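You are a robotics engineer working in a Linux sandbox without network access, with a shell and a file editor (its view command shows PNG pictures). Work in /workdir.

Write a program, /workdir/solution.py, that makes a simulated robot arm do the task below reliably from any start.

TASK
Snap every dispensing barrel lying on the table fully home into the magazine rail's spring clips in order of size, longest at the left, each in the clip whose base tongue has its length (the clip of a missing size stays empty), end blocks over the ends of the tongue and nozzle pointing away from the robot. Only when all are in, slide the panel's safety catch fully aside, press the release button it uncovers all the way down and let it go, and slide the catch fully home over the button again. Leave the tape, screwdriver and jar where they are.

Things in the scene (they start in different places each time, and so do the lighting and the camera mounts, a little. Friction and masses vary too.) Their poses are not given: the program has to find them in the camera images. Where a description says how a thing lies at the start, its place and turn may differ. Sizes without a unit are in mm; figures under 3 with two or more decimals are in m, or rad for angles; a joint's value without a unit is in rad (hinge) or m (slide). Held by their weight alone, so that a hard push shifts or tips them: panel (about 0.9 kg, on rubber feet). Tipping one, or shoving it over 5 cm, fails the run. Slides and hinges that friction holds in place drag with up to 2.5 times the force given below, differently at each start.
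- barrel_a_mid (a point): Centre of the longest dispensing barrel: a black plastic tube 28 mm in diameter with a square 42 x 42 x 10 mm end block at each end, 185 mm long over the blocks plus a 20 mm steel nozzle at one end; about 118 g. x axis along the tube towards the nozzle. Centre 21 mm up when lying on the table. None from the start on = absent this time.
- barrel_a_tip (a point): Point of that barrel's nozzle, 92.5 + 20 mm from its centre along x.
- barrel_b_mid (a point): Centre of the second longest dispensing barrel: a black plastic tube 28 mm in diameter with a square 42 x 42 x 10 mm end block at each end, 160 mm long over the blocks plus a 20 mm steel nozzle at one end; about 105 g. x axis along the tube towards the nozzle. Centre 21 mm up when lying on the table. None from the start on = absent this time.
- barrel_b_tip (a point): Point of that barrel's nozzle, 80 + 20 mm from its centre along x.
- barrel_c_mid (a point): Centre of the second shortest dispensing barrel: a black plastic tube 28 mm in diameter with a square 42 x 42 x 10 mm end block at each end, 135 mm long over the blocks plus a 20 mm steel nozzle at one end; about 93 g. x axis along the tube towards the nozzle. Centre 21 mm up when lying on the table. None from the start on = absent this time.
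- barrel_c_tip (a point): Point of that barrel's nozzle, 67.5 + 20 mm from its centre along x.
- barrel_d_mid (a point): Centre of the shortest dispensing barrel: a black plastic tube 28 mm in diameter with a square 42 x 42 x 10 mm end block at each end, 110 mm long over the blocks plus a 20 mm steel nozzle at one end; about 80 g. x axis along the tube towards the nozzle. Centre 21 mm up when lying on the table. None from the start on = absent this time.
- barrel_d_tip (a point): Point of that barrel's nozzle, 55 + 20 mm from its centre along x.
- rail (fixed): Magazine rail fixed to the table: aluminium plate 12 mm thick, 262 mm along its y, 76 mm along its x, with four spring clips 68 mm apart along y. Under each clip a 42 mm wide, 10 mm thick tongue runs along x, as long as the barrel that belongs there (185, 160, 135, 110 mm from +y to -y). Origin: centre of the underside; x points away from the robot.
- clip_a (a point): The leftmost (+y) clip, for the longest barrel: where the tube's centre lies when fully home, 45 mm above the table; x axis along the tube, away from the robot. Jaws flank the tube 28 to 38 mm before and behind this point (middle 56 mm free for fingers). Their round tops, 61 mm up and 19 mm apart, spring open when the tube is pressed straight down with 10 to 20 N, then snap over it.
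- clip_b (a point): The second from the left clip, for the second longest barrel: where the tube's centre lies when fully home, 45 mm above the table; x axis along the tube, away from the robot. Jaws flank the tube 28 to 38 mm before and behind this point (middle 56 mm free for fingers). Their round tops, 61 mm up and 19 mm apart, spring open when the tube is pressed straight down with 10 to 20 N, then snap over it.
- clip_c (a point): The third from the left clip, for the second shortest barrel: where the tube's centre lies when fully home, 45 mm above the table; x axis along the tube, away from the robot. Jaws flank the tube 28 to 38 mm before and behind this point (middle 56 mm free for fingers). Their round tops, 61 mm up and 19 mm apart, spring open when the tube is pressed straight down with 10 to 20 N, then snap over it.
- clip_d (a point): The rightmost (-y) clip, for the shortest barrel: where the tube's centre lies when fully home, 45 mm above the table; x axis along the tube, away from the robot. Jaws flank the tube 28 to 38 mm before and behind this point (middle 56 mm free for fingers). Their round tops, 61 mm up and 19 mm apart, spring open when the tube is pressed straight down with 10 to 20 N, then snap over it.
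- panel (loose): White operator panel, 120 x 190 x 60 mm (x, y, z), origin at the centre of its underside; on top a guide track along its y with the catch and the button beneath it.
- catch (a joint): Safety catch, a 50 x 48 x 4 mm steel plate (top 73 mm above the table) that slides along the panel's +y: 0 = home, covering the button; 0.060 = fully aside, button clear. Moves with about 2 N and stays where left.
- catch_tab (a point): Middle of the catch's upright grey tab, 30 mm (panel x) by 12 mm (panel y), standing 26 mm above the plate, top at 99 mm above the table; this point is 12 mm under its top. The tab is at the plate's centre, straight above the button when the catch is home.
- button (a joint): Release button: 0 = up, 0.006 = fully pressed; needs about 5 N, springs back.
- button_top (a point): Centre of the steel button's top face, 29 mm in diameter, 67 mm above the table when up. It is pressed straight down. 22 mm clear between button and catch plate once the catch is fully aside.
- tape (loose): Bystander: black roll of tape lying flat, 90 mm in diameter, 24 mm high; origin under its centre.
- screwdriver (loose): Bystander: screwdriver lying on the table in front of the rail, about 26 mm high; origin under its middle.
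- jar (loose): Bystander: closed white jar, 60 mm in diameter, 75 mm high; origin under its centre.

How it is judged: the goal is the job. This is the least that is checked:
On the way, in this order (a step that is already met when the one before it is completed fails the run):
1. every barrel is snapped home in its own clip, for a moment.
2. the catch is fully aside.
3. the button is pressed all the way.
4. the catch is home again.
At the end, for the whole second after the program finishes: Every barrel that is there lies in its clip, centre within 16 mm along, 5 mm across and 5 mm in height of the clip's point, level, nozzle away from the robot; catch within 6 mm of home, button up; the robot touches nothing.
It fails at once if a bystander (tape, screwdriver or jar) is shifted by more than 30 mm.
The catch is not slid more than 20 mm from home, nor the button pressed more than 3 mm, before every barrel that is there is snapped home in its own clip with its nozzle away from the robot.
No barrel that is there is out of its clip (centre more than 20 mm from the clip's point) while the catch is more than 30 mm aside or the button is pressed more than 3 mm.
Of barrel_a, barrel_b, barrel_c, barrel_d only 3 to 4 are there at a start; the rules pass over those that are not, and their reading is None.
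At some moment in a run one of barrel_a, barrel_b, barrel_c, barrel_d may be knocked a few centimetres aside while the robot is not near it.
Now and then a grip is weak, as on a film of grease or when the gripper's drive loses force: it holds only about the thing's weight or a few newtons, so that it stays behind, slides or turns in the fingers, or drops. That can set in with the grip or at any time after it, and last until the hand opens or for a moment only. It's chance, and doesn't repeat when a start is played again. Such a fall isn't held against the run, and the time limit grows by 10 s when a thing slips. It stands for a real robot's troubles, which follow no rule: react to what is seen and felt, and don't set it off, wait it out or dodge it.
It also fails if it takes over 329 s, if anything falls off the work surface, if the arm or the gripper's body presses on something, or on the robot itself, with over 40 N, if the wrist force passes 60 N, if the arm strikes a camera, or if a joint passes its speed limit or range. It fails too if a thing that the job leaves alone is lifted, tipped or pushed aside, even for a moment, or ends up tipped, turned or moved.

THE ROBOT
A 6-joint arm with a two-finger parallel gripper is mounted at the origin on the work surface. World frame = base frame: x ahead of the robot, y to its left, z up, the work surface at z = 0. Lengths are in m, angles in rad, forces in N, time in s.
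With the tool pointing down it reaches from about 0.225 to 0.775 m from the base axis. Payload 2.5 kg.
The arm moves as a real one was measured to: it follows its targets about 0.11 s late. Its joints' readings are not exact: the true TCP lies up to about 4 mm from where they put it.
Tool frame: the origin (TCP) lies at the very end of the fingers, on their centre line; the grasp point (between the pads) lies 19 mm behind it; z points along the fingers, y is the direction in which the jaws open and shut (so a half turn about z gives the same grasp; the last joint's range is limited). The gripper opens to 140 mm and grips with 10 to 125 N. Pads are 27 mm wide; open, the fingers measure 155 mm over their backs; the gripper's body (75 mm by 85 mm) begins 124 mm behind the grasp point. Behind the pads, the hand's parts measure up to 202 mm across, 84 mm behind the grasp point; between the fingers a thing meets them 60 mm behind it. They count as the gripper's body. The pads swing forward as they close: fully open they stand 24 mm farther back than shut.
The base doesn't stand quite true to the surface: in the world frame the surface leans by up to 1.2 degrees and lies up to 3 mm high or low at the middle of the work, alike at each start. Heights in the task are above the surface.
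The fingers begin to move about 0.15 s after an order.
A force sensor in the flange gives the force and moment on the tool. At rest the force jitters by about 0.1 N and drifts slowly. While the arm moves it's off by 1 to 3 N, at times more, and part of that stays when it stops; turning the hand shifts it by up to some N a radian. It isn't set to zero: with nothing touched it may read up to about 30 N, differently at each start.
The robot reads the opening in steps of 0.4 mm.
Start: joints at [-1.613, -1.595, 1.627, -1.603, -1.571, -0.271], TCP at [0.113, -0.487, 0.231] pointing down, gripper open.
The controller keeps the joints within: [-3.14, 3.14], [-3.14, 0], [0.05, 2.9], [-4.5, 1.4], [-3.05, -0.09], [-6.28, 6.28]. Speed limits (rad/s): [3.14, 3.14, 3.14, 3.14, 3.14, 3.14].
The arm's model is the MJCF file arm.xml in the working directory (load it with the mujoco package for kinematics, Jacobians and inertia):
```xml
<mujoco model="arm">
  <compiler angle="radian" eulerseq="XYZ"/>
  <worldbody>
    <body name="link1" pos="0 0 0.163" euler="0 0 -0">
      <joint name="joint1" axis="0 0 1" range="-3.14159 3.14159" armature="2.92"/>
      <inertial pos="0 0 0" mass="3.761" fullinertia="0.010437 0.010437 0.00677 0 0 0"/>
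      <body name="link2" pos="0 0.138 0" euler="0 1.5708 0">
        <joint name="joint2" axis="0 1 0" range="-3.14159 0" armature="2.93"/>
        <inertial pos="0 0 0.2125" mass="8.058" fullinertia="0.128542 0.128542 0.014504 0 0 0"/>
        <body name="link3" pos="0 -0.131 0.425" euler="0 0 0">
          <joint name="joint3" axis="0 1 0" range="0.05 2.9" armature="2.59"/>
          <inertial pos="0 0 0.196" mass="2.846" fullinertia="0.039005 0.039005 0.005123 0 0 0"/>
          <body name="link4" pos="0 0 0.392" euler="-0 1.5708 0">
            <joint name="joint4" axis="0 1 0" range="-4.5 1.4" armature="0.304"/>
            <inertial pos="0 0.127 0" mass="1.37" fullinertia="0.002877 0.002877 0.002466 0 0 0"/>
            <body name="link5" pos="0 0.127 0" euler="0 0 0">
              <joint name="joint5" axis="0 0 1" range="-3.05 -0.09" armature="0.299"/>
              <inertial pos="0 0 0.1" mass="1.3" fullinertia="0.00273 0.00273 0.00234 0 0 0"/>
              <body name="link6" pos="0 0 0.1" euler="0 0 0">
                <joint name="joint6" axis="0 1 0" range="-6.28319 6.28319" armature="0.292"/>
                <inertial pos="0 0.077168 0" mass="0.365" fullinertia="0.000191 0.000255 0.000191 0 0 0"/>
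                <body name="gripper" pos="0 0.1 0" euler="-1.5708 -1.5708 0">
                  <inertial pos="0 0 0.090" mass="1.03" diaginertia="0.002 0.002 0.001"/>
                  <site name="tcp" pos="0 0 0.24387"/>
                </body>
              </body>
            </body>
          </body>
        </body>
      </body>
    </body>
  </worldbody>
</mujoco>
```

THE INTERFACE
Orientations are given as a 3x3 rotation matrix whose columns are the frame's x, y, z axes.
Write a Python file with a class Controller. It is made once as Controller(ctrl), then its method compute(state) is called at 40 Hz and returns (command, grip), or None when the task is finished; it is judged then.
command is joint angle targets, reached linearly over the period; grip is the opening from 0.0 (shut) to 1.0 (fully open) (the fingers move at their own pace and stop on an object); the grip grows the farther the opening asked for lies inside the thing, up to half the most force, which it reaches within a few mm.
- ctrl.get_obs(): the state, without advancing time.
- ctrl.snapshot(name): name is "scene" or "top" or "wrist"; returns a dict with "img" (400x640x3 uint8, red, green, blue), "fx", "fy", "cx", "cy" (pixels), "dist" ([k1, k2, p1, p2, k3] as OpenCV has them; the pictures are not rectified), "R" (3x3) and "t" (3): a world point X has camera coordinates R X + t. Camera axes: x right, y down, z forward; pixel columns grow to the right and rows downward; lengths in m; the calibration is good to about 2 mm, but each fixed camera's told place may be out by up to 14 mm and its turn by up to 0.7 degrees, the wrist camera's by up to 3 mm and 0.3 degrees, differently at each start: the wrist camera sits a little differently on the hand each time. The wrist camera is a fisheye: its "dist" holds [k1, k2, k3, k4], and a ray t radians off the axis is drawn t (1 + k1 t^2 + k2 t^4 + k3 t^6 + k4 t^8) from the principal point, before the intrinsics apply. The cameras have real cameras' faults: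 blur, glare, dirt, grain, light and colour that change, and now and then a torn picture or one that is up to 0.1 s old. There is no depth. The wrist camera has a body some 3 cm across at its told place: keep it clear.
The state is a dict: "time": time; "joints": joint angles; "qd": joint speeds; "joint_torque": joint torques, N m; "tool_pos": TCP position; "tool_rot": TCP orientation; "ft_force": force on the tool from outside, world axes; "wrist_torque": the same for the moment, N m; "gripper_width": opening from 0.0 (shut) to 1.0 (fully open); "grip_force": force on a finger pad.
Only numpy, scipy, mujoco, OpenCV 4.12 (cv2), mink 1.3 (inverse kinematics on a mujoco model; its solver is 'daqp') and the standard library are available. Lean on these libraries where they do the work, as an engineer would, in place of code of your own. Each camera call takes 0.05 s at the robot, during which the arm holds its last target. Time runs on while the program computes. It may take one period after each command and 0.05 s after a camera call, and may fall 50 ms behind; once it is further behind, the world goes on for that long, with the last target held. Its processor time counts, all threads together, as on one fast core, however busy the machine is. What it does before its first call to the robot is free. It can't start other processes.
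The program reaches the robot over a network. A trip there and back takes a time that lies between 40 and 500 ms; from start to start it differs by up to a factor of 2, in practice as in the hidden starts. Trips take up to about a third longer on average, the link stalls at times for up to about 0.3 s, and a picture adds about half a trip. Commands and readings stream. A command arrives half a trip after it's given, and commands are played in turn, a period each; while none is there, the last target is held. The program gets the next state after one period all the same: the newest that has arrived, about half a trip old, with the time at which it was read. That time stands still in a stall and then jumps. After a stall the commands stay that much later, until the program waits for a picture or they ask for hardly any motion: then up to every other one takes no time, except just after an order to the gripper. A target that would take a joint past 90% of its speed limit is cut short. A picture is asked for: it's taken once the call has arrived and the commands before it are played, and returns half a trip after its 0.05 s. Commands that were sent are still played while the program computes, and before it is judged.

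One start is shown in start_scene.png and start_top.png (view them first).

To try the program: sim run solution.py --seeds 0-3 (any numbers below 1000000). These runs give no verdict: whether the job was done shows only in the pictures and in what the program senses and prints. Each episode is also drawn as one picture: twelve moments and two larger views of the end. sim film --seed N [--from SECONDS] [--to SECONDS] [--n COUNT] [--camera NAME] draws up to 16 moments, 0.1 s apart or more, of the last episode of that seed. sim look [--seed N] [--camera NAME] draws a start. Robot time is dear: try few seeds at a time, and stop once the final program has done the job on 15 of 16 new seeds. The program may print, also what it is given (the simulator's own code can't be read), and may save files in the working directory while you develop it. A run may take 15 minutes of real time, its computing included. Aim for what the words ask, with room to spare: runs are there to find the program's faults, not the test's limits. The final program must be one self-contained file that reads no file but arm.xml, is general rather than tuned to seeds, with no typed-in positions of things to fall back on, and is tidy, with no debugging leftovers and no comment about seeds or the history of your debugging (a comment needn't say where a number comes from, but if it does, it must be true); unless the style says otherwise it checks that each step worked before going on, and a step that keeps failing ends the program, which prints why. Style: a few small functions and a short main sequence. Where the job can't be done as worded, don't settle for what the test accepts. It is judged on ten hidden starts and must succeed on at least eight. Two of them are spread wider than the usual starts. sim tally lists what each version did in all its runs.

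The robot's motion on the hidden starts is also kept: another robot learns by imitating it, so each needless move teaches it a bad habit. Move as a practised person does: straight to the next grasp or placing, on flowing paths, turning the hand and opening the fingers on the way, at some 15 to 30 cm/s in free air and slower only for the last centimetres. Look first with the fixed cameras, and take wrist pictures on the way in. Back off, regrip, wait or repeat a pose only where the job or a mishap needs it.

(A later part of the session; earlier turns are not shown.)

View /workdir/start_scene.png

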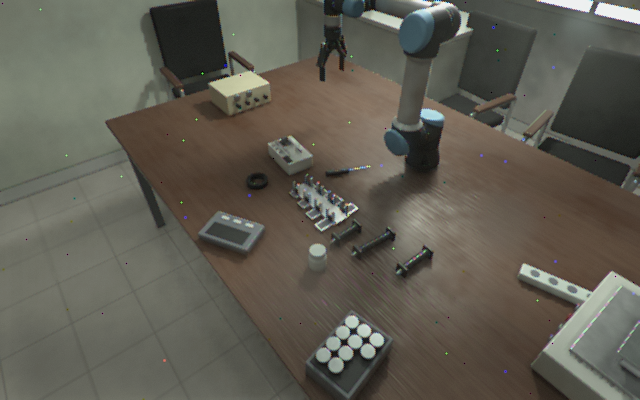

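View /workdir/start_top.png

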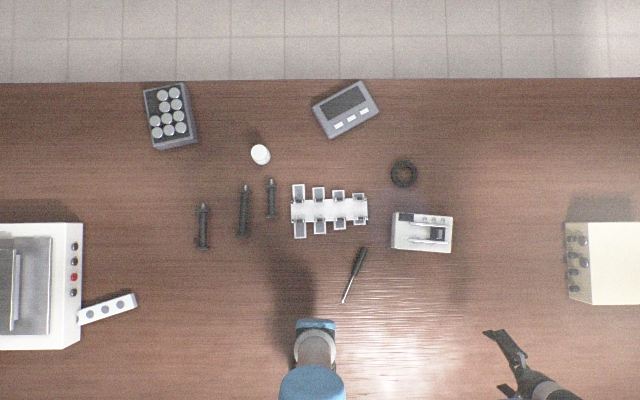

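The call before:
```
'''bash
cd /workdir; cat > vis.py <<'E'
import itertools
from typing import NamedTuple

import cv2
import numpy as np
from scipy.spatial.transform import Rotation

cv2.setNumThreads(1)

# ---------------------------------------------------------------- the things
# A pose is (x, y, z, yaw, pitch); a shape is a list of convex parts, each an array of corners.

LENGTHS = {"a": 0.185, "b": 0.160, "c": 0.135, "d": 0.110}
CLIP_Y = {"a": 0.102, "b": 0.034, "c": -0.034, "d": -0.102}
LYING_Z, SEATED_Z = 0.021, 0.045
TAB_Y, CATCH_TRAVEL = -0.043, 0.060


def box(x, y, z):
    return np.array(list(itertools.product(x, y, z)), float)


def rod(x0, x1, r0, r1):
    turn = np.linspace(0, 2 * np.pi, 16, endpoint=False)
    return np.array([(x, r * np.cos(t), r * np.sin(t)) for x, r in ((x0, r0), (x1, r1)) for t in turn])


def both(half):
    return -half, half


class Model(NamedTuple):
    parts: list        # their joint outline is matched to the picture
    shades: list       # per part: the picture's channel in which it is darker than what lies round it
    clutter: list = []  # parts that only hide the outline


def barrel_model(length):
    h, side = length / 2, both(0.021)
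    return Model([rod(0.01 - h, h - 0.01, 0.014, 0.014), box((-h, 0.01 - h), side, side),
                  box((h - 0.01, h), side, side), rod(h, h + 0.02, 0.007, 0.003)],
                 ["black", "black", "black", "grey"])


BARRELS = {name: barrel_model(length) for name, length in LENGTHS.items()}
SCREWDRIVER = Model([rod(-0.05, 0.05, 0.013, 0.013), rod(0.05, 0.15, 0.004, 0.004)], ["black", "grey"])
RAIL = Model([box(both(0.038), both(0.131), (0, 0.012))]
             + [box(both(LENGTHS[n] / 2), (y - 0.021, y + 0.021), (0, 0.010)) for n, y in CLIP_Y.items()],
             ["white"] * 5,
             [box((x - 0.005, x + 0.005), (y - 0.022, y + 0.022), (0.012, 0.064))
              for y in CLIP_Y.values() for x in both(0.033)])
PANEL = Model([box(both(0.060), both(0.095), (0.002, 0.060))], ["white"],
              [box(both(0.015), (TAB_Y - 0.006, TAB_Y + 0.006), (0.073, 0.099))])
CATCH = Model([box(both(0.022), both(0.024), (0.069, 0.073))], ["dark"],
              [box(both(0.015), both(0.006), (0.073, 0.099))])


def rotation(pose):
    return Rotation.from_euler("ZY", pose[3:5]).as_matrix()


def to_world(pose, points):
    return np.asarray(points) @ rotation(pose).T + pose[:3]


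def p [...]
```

View /workdir/a.png

View /workdir/b.png

```text
data/sv_1799215683699.pkl top
   rail 0.85 [ 0.6173  0.0275  0.     -0.103   0.    ] 0.91
   panel 0.85 [ 0.4496 -0.2771  0.     -0.1016  0.    ] 0.92
   0.72 b [0.4079 0.4076 0.021  0.206  0.    ] 0.78 0.197 [('a', 0.131)]
   0.67 s [ 0.4936 -0.0016  0.021   3.1469  0.    ] 0.91 0.231 [('a', 0.13)]
   0.66 a [0.44   0.2614 0.021  0.5092 0.    ] 0.74 0.183 [('c', 0.124)]
   0.64 a [0.4391 0.2609 0.021  0.4946 0.    ] 0.74 0.184 [('b', 0.123)]
   0.58 d [0.4321 0.4999 0.021  0.7906 0.    ] 0.69 0.117 [('c', 0.069)]
   0.56 s [ 0.4937 -0.0016  0.021   3.147   0.    ] 0.92 0.236 [('c', 0.129)]
   0.53 b [0.4081 0.4077 0.021  0.2082 0.    ] 0.78 0.196 [('a', 0.117)]
   t 0.08963445199999998 0.026829581999999963 1.7715348300000002
data/sv_1799215683699.pkl scene
   rail 0.72 [ 0.6197  0.0188  0.     -0.1028  0.    ] 0.85
   panel 0.77 [ 0.4583 -0.2815  0.     -0.0995  0.    ] 0.8
   0.65 b [0.4154 0.4017 0.021  3.3454 0.    ] 0.83 0.226 [('c', 0.179)]
   0.63 a [0.4473 0.2634 0.021  0.429  0.    ] 0.78 0.217 [('b', 0.159)]
   0.61 a [0.4485 0.2635 0.021  3.5688 0.    ] 0.78 0.213 [('b', 0.178)]
   0.55 d [0.4364 0.4982 0.021  3.8218 0.    ] 0.74 0.142 [('c', 0.107)]
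   0.53 b [0.4153 0.4015 0.021  3.3454 0.    ] 0.84 0.227 [('a', 0.166)]
   0.51 b [0.7358 0.2446 0.021  2.2164 0.    ] 0.5 0.058 [('c', 0.056)]
   0.48 s [ 0.6647  0.0734  0.021  -1.5649  0.    ] 0.56 0.075 [('b', 0.063)]
   t 0.11149306499999989 0.040642034999999854 1.6849787930000004
data/sv_1799215683699.pkl wrist
   0.65 c [0.4234 0.3846 0.021  3.3131 0.    ] 0.73 0.12 [('d', 0.098)]
   0.65 c [0.4594 0.2613 0.021  0.5851 0.    ] 0.56 0.068 [('d', 0.067)]
   0.57 c [ 0.4637 -0.1819  0.021  -0.1341  0.    ] 0.46 0.037 [('s', 0.033)]
   0.57 a [ 0.7656  0.2097  0.021  -0.1013  0.    ] 0.52 0.067 [('b', 0.062)]
   0.56 d [0.4228 0.5017 0.021  0.7765 0.    ] 0.78 0.163 [('a', 0.09)]
   0.54 s [ 0.4921 -0.0043  0.021   3.1052  0.    ] 0.71 0.128 [('c', 0.058)]
   0.52 s [ 0.4478 -0.1779  0.021  -0.0303  0.    ] 0.53 0.064 [('c', 0.023)]
   t 2.9960000000883724e-06 0.023436526000000235 1.489202649
data/sv_1799215683784.pkl top
   rail 0.8 [ 0.6094 -0.0262  0.     -0.1395  0.    ] 0.84
   panel 0.72 [ 0.4921 -0.3085  0.     -0.3331  0.    ] 0.83
   0.6 a [0.4941 0.2143 0.021  0.3971 0.    ] 0.66 0.137 [('b', 0.103)]
   0.54 a [0.4461 0.2863 0.021  3.6047 0.    ] 0.66 0.145 [('b', 0.133)]
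   0.52 c [0.4133 0.1268 0.021  0.2259 0.    ] 0.72 0.136 [('b', 0.109)]
   0.48 s [0.5685 0.2329 0.021  3.4578 0.    ] 0.62 0.099 [('d', 0.094)]
   0.48 b [0.429  0.1269 0.021  3.2912 0.    ] 0.62 0.109 [('c', 0.088)]
   0.46 a [0.4941 0.2143 0.021  0.3951 0.    ] 0.65 0.134 [('b', 0.11)]
   0.46 c [0.6536 0.0792 0.021  2.8628 0.    ] 0.59 0.081 [('a', 0.066)]
   t 0.08166365499999984 0.026590239999999987 1.4010375750000001
data/sv_1799215683784.pkl scene
   rail 0.73 [ 0.6169 -0.043   0.     -0.1328  0.    ] 0.85
   panel 0.69 [ 0.5007 -0.3198  0.     -0.3319  0.    ] 0.82
   0.64 b [0.4353 0.2824 0.021  0.4396 0.    ] 0.78 0.196 [('c', 0.156)]
   0.64 c [0.4184 0.1192 0.021  0.2905 0.    ] 0.81 0.206 [('a', 0.166)]
   0.63 d [ 0.4999  0.4244  0.021  -0.0211  0.    ] 0.75 0.152 [('c', 0.114)]
   0.62 a [0.4964 0.2105 0.021  3.4346 0.    ] 0.82 0.246 [('b', 0.163)]
   0.58 a [0.497  0.2106 0.021  3.43   0.    ] 0.81 0.24 [('b', 0.171)]
   0.56 b [0.4352 0.2821 0.021  0.4384 0.    ] 0.78 0.196 [('c', 0.162)]
   0.55 b [0.3741 0.1322 0.021  0.8884 0.    ] 0.53 0.067 [('d', 0.066)]
   t 0.08882862499999966 0.02812547100000007 1.5512096899999994
data/sv_1799215683784.pkl wrist
   0.75 a [0.4983 0.2208 0.021  0.2991 0.    ] 0.8 0.213 [('b', 0.153)]
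   0.75 d [ 0.501   0.434   0.021  -0.0476  0.    ] 0.8 0.173 [('c', 0.094)]
   0.74 b [0.4357 0.2928 0.021  0.4363 0.    ] 0.76 0.159 [('a', 0.147)]
   0.74 c [0.4194 0.1295 0.021  0.2608 0.    ] 0.77 0.146 [('b', 0.14)]
   0.67 a [0.4983 0.2208 0.021  0.3001 0.    ] 0.8 0.216 [('b', 0.12)]
   0.63 b [0.4416 0.2956 0.021  0.4366 0.    ] 0.69 0.134 [('c', 0.12)]
   0.6 c [0.5223 0.2277 0.021  0.3053 0.    ] 0.68 0.12 [('d', 0.106)]
   t 5.339999999520728e-06 0.02863890999999974 1.438546950000001
data/sv_1799215683936.pkl top
   rail 0.81 [ 0.6139 -0.1515  0.     -0.0735  0.    ] 0.92
   panel 0.84 [ 0.3544 -0.2532  0.     -0.2631  0.    ] 0.85
   0.78 c [0.5158 0.4145 0.021  0.0583 0.    ] 0.73 0.156 [('b', 0.142)]
   0.73 b [0.5644 0.061  0.021  0.0389 0.    ] 0.78 0.179 [('a', 0.148)]
   0.72 d [0.4674 0.2294 0.021  0.0666 0.    ] 0.76 0.143 [('c', 0.117)]
   0.7 a [0.5597 0.1442 0.021  0.0608 0.    ] 0.81 0.216 [('b', 0.145)]
   0.69 a [0.5597 0.1441 0.021  0.0599 0.    ] 0.81 0.216 [('b', 0.142)]
   0.64 b [0.5644 0.061  0.021  0.0413 0.    ] 0.78 0.177 [('a', 0.15)]
   0.56 s [ 0.4544 -0.1276  0.021   2.5961  0.    ] 0.85 0.202 [('b', 0.094)]
   t 0.07556280500000057 0.0271449300000004 1.3603048839999996
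data/sv_1799215683936.pkl scene
   rail 0.72 [ 0.5919 -0.1601  0.     -0.0836  0.    ] 0.88
   panel 0.77 [ 0.3413 -0.2533  0.     -0.2776  0.    ] 0.84
   0.72 c [0.5    0.4071 0.021  3.1556 0.    ] 0.75 0.168 [('b', 0.158)]
   0.68 b [0.546  0.0558 0.021  0.031  0.    ] 0.81 0.233 [('a', 0.179)]
   0.64 a [0.5399 0.1392 0.021  0.0596 0.    ] 0.84 0.264 [('b', 0.188)]
   0.63 d [0.4541 0.2256 0.021  3.3223 0.    ] 0.76 0.156 [('c', 0.116)]
   0.6 a [0.5394 0.1391 0.021  0.0568 0.    ] 0.84 0.269 [('b', 0.186)]
   0.52 a [0.5409 0.1383 0.021  0.0841 0.    ] 0.8 0.239 [('b', 0.167)]
   0.52 b [0.5466 0.0553 0.021  0.0199 0.    ] 0.79 0.222 [('a', 0.158)]
   t 0.0796454560000015 0.03234763199999868 1.6896888080000014
data/sv_1799215683936.pkl wrist
   0.81 c [0.4998 0.4025 0.021  0.028  0.    ] 0.75 0.166 [('b', 0.113)]
   0.75 a [0.5435 0.1326 0.021  0.0576 0.    ] 0.81 0.232 [('b', 0.156)]
   0.75 d [0.452  0.2174 0.021  0.0782 0.    ] 0.82 0.159 [('c', 0.1)]
   0.73 b [0.5499 0.0487 0.021  0.0238 0.    ] 0.8 0.213 [('a', 0.146)]
   0.72 a [0.5435 0.1325 0.021  0.0571 0.    ] 0.81 0.235 [('b', 0.128)]
   0.68 s [ 0.4422 -0.132   0.021   2.5414  0.    ] 0.85 0.17 [('a', 0.07)]
   0.6 b [0.5499 0.0487 0.021  0.0238 0.    ] 0.8 0.213 [('a', 0.142)]
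   t 3.6740000002311035e-06 0.02503182200000076 1.4028242729999985
data/sv_1799215698036.pkl top
   rail 0.8 [ 0.5863 -0.0901  0.     -0.095   0.    ] 0.85
   panel 0.77 [ 0.4211 -0.3761  0.     -0.1183  0.    ] 0.68
   0.73 c [ 0.3807  0.2217  0.021  -0.0879  0.    ] 0.85 0.199 [('b', 0.139)]
   0.73 b [ 0.6007  0.0907  0.021  -0.0469  0.    ] 0.86 0.222 [('a', 0.166)]
   0.71 a [0.4008 0.3364 0.021  0.0453 0.    ] 0.87 0.261 [('b', 0.155)]
   0.7 d [0.5741 0.1886 0.021  0.2971 0.    ] 0.85 0.169 [('c', 0.112)]
   0.7 a [0.4008 0.3364 0.021  0.0452 0.    ] 0.87 0.264 [('b', 0.171)]
   0.58 b [ 0.6007  0.0907  0.021  -0.0471  0.    ] 0.86 0.222 [('a', 0.162)]
   0.55 b [ 0.6007  0.0906  0.021  -0.0473  0.    ] 0.86 0.221 [('c', 0.145)]
   t 0.07806093499999989 0.02774324000000128 1.7044282379999984
data/sv_1799215698036.pkl scene
   rail 0.53 [ 0.5711 -0.0797  0.     -0.085   0.    ] 0.73
   panel 0.51 [ 0.3744 -0.4157  0.     -0.092   0.    ] 0.45
   0.69 c [ 0.3713  0.2332  0.021  -0.0548  0.    ] 0.79 0.201 [('b', 0.131)]
   0.59 b [0.4033 0.3546 0.021  3.1647 0.    ] 0.76 0.19 [('a', 0.183)]
   0.59 a [0.6069 0.1138 0.021  3.218  0.    ] 0.62 0.128 [('b', 0.11)]
   0.58 b [0.4029 0.3547 0.021  0.0134 0.    ] 0.75 0.194 [('a', 0.172)]
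   0.55 d [0.5624 0.2022 0.021  3.443  0.    ] 0.68 0.12 [('c', 0.113)]
   0.48 d [ 0.423   0.0097  0.021  -0.0664  0.    ] 0.61 0.099 [('c', 0.093)]
   0.45 b [0.4028 0.3547 0.021  0.0128 0.    ] 0.74 0.184 [('a', 0.167)]
   t 0.11058900599999788 0.035232168000000286 1.8417047480000015
data/sv_1799215698036.pkl wrist
   0.75 b [ 0.5995  0.0952  0.021  -0.053   0.    ] 0.82 0.22 [('a', 0.131)]
   0.74 a [0.4002 0.3386 0.021  0.0476 0.    ] 0.84 0.161 [('b', 0.158)]
   0.65 d [0.5687 0.1908 0.021  0.3111 0.    ] 0.76 0.144 [('b', 0.086)]
   0.59 s [ 0.4278 -0.0164  0.021   2.9073  0.    ] 0.81 0.12 [('b', 0.093)]
   0.57 s [ 0.4277 -0.0165  0.021   2.9079  0.    ] 0.78 0.111 [('d', 0.081)]
   0.55 s [ 0.6256 -0.1353  0.021   4.676   0.    ] 0.57 0.082 [('c', 0.077)]
   0.53 s [ 0.6213 -0.1597  0.021   1.4561  0.    ] 0.62 0.106 [('a', 0.073)]
   t 3.000999999613896e-06 0.02415441399999807 1.4693967970000017
data/sv_1799215699072.pkl top
   rail 0.9 [ 0.5593 -0.1679  0.      0.0085  0.    ] 0.87
   panel 0.85 [ 0.4272 -0.4168  0.      0.1493  0.    ] 0.92
   0.78 c [ 0.4585  0.4523  0.021  -0.2     0.    ] 0.74 0.16 [('b', 0.124)]
   0.71 d [ 0.4425  0.3176  0.021  -0.1183  0.    ] 0.72 0.129 [('c', 0.101)]
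   0.69 a [ 0.4434  0.1217  0.021  -0.2449  0.    ] 0.79 0.208 [('b', 0.15)]
   0.67 b [0.6188 0.0436 0.021  0.2704 0.    ] 0.82 0.196 [('a', 0.162)]
   0.66 a [ 0.4434  0.1216  0.021  -0.244   0.    ] 0.79 0.205 [('b', 0.15)]
   0.62 s [ 0.4275 -0.1512  0.021   3.1461  0.    ] 0.69 0.132 [('a', 0.119)]
   0.61 b [0.6187 0.0438 0.021  0.269  0.    ] 0.81 0.194 [('a', 0.139)]
   t 0.09187869400000181 0.03692436999999771 2.051182286000003
data/sv_1799215699072.pkl scene
   rail 0.71 [ 0.5543 -0.1647  0.     -0.0094  0.    ] 0.87
   panel 0.71 [ 0.4253 -0.4029  0.      0.1226  0.    ] 0.81
   0.67 b [0.4876 0.4679 0.021  2.9844 0.    ] 0.64 0.124 [('a', 0.096)]
   0.63 a [ 0.4513  0.1296  0.021  -0.2593  0.    ] 0.65 0.157 [('b', 0.153)]
   0.61 b [0.6169 0.0477 0.021  0.206  0.    ] 0.77 0.204 [('c', 0.141)]
   0.6 d [0.4497 0.3252 0.021  3.1387 0.    ] 0.73 0.144 [('b', 0.143)]
   0.6 a [ 0.45    0.1289  0.021  -0.2788  0.    ] 0.71 0.192 [('b', 0.149)]
   0.54 d [ 0.6012 -0.1998  0.021   1.7629  0.    ] 0.61 0.095 [('c', 0.094)]
   0.54 b [0.6168 0.0477 0.021  0.2078 0.    ] 0.77 0.202 [('a', 0.137)]
   t 0.09174844700000051 0.039097893000000994 2.160926202999999
data/sv_1799215699072.pkl wrist
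   0.8 c [ 0.4595  0.4641  0.021  -0.2087  0.    ] 0.77 0.181 [('a', 0.127)]
   0.72 d [ 0.4421  0.3283  0.021  -0.1095  0.    ] 0.77 0.15 [('b', 0.101)]
   0.71 a [ 0.4423  0.1338  0.021  -0.2443  0.    ] 0.81 0.182 [('b', 0.137)]
   0.7 b [0.6169 0.0551 0.021  3.3728 0.    ] 0.76 0.201 [('a', 0.16)]
   0.62 a [ 0.4423  0.1338  0.021  -0.2447  0.    ] 0.8 0.182 [('b', 0.133)]
   0.61 s [ 0.4271 -0.1288  0.021   3.088   0.    ] 0.79 0.134 [('a', 0.058)]
   0.59 a [0.6296 0.0585 0.021  0.2394 0.    ] 0.66 0.158 [('c', 0.125)]
   t 2.6840000018069077e-06 0.029338276000000718 1.7560156499999984
data/sv_1799215699334.pkl top
   rail 0.88 [ 0.6394 -0.0537  0.     -0.0096  0.    ] 0.91
   panel 0.84 [ 0.6018 -0.3465  0.     -0.2325  0.    ] 0.87
   0.73 a [0.4915 0.1218 0.021  0.2116 0.    ] 0.82 0.221 [('b', 0.15)]
   0.72 d [0.5828 0.3331 0.021  0.018  0.    ] 0.75 0.141 [('b', 0.118)]
   0.71 a [0.4914 0.1217 0.021  0.2124 0.    ] 0.82 0.22 [('b', 0.144)]
   0.71 b [ 0.392   0.2577  0.021  -0.3047  0.    ] 0.82 0.205 [('a', 0.173)]
   0.66 b [ 0.392   0.2578  0.021  -0.3019  0.    ] 0.82 0.204 [('a', 0.171)]
   0.6 s [ 0.4854 -0.0948  0.021   2.8472  0.    ] 0.85 0.206 [('b', 0.111)]
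   0.54 a [0.5059 0.125  0.021  3.3587 0.    ] 0.64 0.128 [('c', 0.127)]
   t 0.06864841899999874 0.0225970310000001 1.335550308000002
data/sv_1799215699334.pkl scene
   rail 0.77 [ 0.6188 -0.0726  0.     -0.0022  0.    ] 0.86
   panel 0.74 [ 0.5864 -0.3618  0.     -0.2147  0.    ] 0.87
   0.67 b [0.3863 0.2544 0.021  2.92   0.    ] 0.68 0.156 [('c', 0.144)]
   0.63 a [0.4704 0.1056 0.021  3.3537 0.    ] 0.83 0.257 [('b', 0.222)]
   0.62 b [0.5811 0.321  0.021  3.2559 0.    ] 0.71 0.162 [('d', 0.159)]
   0.61 a [0.4695 0.1054 0.021  0.2012 0.    ] 0.84 0.26 [('b', 0.217)]
   0.59 s [ 0.4741 -0.1021  0.021   2.8653  0.    ] 0.72 0.151 [('b', 0.08)]
   0.52 c [ 0.6698 -0.0995  0.021   4.5821  0.    ] 0.7 0.148 [('b', 0.129)]
   0.5 b [0.4229 0.2469 0.021  3.003  0.    ] 0.7 0.165 [('a', 0.153)]
   t 0.08979379899999884 0.03404950799999895 1.8874825920000013
data/sv_1799215699334.pkl wrist
   0.78 a [0.4712 0.1155 0.021  0.2184 0.    ] 0.77 0.214 [('b', 0.16)]
   0.72 d [0.5585 0.3262 0.021  0.0017 0.    ] 0.81 0.157 [('c', 0.103)]
   0.68 a [0.4712 0.1155 0.021  0.2179 0.    ] 0.77 0.21 [('b', 0.119)]
   0.65 s [ 0.466  -0.0923  0.021   2.8119  0.    ] 0.89 0.189 [('a', 0.055)]
   0.62 d [0.3953 0.2447 0.021  2.8365 0.    ] 0.68 0.073 [('c', 0.063)]
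   0.56 b [0.4849 0.1185 0.021  0.2195 0.    ] 0.66 0.138 [('c', 0.134)]
   0.53 d [0.558  0.3262 0.021  0.0009 0.    ] 0.79 0.152 [('c', 0.103)]
   t 3.670000001676499e-06 0.027479201999998537 1.8919620210000012
data/sv_1799215699977.pkl top
   rail 0.89 [ 0.6258 -0.0307  0.     -0.1283  0.    ] 0.92
   panel 0.88 [ 0.5792 -0.3274  0.     -0.1414  0.    ] 0.86
   0.8 c [0.5404 0.2051 0.021  0.0375 0.    ] 0.78 0.165 [('b', 0.116)]
   0.75 b [ 0.4754  0.2798  0.021  -0.0071  0.    ] 0.79 0.195 [('a', 0.146)]
   0.74 d [0.4286 0.4212 0.021  0.5005 0.    ] 0.78 0.156 [('c', 0.125)]
   0.69 a [0.4303 0.1371 0.021  0.026  0.    ] 0.8 0.217 [('b', 0.154)]
   0.65 b [ 0.4755  0.2799  0.021  -0.0079  0.    ] 0.79 0.195 [('a', 0.143)]
   0.65 a [0.4303 0.1371 0.021  0.0253 0.    ] 0.81 0.221 [('b', 0.156)]
   0.58 s [ 0.4564 -0.0959  0.021   2.8858  0.    ] 0.82 0.187 [('a', 0.097)]
   t 0.09390910900000193 0.03304017600000009 1.8881451740000017
data/sv_1799215699977.pkl scene
   rail 0.71 [ 0.6155 -0.0154  0.     -0.1248  0.    ] 0.81
   panel 0.74 [ 0.5742 -0.3039  0.     -0.1372  0.    ] 0.81
   0.63 c [0.531  0.22   0.021  0.0474 0.    ] 0.73 0.169 [('b', 0.105)]
   0.59 c [0.4354 0.4473 0.021  3.6356 0.    ] 0.54 0.062 [('d', 0.055)]
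   0.59 a [0.487  0.311  0.021  3.2162 0.    ] 0.6 0.117 [('b', 0.09)]
   0.54 s [ 0.4501 -0.0658  0.021   2.8829  0.    ] 0.66 0.122 [('b', 0.059)]
   0.51 b [ 0.5692 -0.0432  0.021   4.6733  0.    ] 0.61 0.116 [('a', 0.093)]
   0.51 a [0.4867 0.3109 0.021  0.0794 0.    ] 0.6 0.117 [('c', 0.116)]
   0.49 c [ 0.6507 -0.055   0.021   4.3741  0.    ] 0.61 0.1 [('d', 0.084)]
   t 0.11290458499999545 0.043706389000000456 2.1513279930000024
data/sv_1799215699977.pkl wrist
   0.81 c [0.5329 0.2122 0.021  0.0586 0.    ] 0.81 0.179 [('b', 0.125)]
   0.78 a [0.4234 0.143  0.021  0.0414 0.    ] 0.83 0.178 [('b', 0.165)]
   0.74 b [ 0.4689  0.2878  0.021  -0.0014  0.    ] 0.85 0.205 [('a', 0.18)]
   0.67 s [ 0.4522 -0.0818  0.021   2.8631  0.    ] 0.84 0.156 [('a', 0.059)]
   0.65 d [0.4168 0.4288 0.021  0.4705 0.    ] 0.82 0.168 [('b', 0.146)]
   0.63 b [ 0.4689  0.2878  0.021  -0.0022  0.    ] 0.84 0.205 [('c', 0.135)]
   0.56 b [0.4367 0.1436 0.021  0.0383 0.    ] 0.77 0.162 [('c', 0.115)]
   t 3.988000003118941e-06 0.04036143499999412 1.8311755100000013
data/sv_1799215709053.pkl top
   rail 0.77 [ 0.6185 -0.1472  0.     -0.0538  0.    ] 0.9
   panel 0.78 [ 0.415  -0.3     0.     -0.0514  0.    ] 0.75
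   0.79 c [ 0.5074  0.1971  0.021  -0.1483  0.    ] 0.77 0.162 [('b', 0.12)]
   0.7 a [ 0.4187  0.2878  0.021  -0.0733  0.    ] 0.78 0.208 [('b', 0.131)]
   0.68 a [ 0.4187  0.2878  0.021  -0.0751  0.    ] 0.78 0.206 [('b', 0.143)]
   0.66 b [ 0.4137  0.0977  0.021  -0.1988  0.    ] 0.8 0.194 [('a', 0.163)]
   0.6 s [ 0.4883 -0.1196  0.021   3.0822  0.    ] 0.88 0.216 [('d', 0.099)]
   0.59 b [ 0.4138  0.0975  0.021  -0.1921  0.    ] 0.8 0.19 [('a', 0.161)]
   0.53 c [ 0.5074  0.1971  0.021  -0.1456  0.    ] 0.76 0.158 [('b', 0.12)]
   t 0.10595536900000013 0.03188029900000089 1.9055840760000038
data/sv_1799215709053.pkl scene
   rail 0.73 [ 0.5983 -0.1879  0.     -0.0556  0.    ] 0.85
   panel 0.69 [ 0.395  -0.3401  0.     -0.0679  0.    ] 0.85
   0.68 c [ 0.4908  0.164   0.021  -0.1492  0.    ] 0.76 0.187 [('b', 0.107)]
   0.61 a [0.4079 0.27   0.021  2.9651 0.    ] 0.65 0.152 [('c', 0.145)]
   0.6 b [ 0.3969  0.0622  0.021  -0.1228  0.    ] 0.77 0.216 [('d', 0.133)]
   0.58 s [ 0.4784 -0.1483  0.021   3.0986  0.    ] 0.76 0.168 [('c', 0.079)]
   0.58 a [0.4111 0.2707 0.021  3.071  0.    ] 0.59 0.116 [('b', 0.115)]
   0.48 b [ 0.3977  0.0629  0.021  -0.1405  0.    ] 0.75 0.208 [('c', 0.136)]
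   0.46 s [ 0.4787 -0.1482  0.021   3.0992  0.    ] 0.79 0.183 [('a', 0.093)]
   t 0.0821287249999969 0.029322542999999257 1.693106413999999
data/sv_1799215709053.pkl wrist
   0.83 c [ 0.5039  0.1745  0.021  -0.1322  0.    ] 0.79 0.173 [('b', 0.129)]
   0.79 b [ 0.4303  0.2642  0.021  -0.0808  0.    ] 0.87 0.19 [('a', 0.188)]
   0.78 b [ 0.4124  0.0763  0.021  -0.1943  0.    ] 0.81 0.157 [('a', 0.153)]
   0.63 s [ 0.4844 -0.1308  0.021   3.0394  0.    ] 0.85 0.209 [('c', 0.05)]
   0.57 s [ 0.656  -0.2089  0.021   4.6743  0.    ] 0.64 0.113 [('a', 0.051)]
   0.56 s [ 0.6685 -0.1128  0.021   4.6831  0.    ] 0.6 0.095 [('c', 0.056)]
   0.55 c [ 0.4426  0.2631  0.021  -0.0782  0.    ] 0.72 0.138 [('d', 0.119)]
   t 3.8100000026020098e-06 0.04226330699999892 1.802011493000002
```

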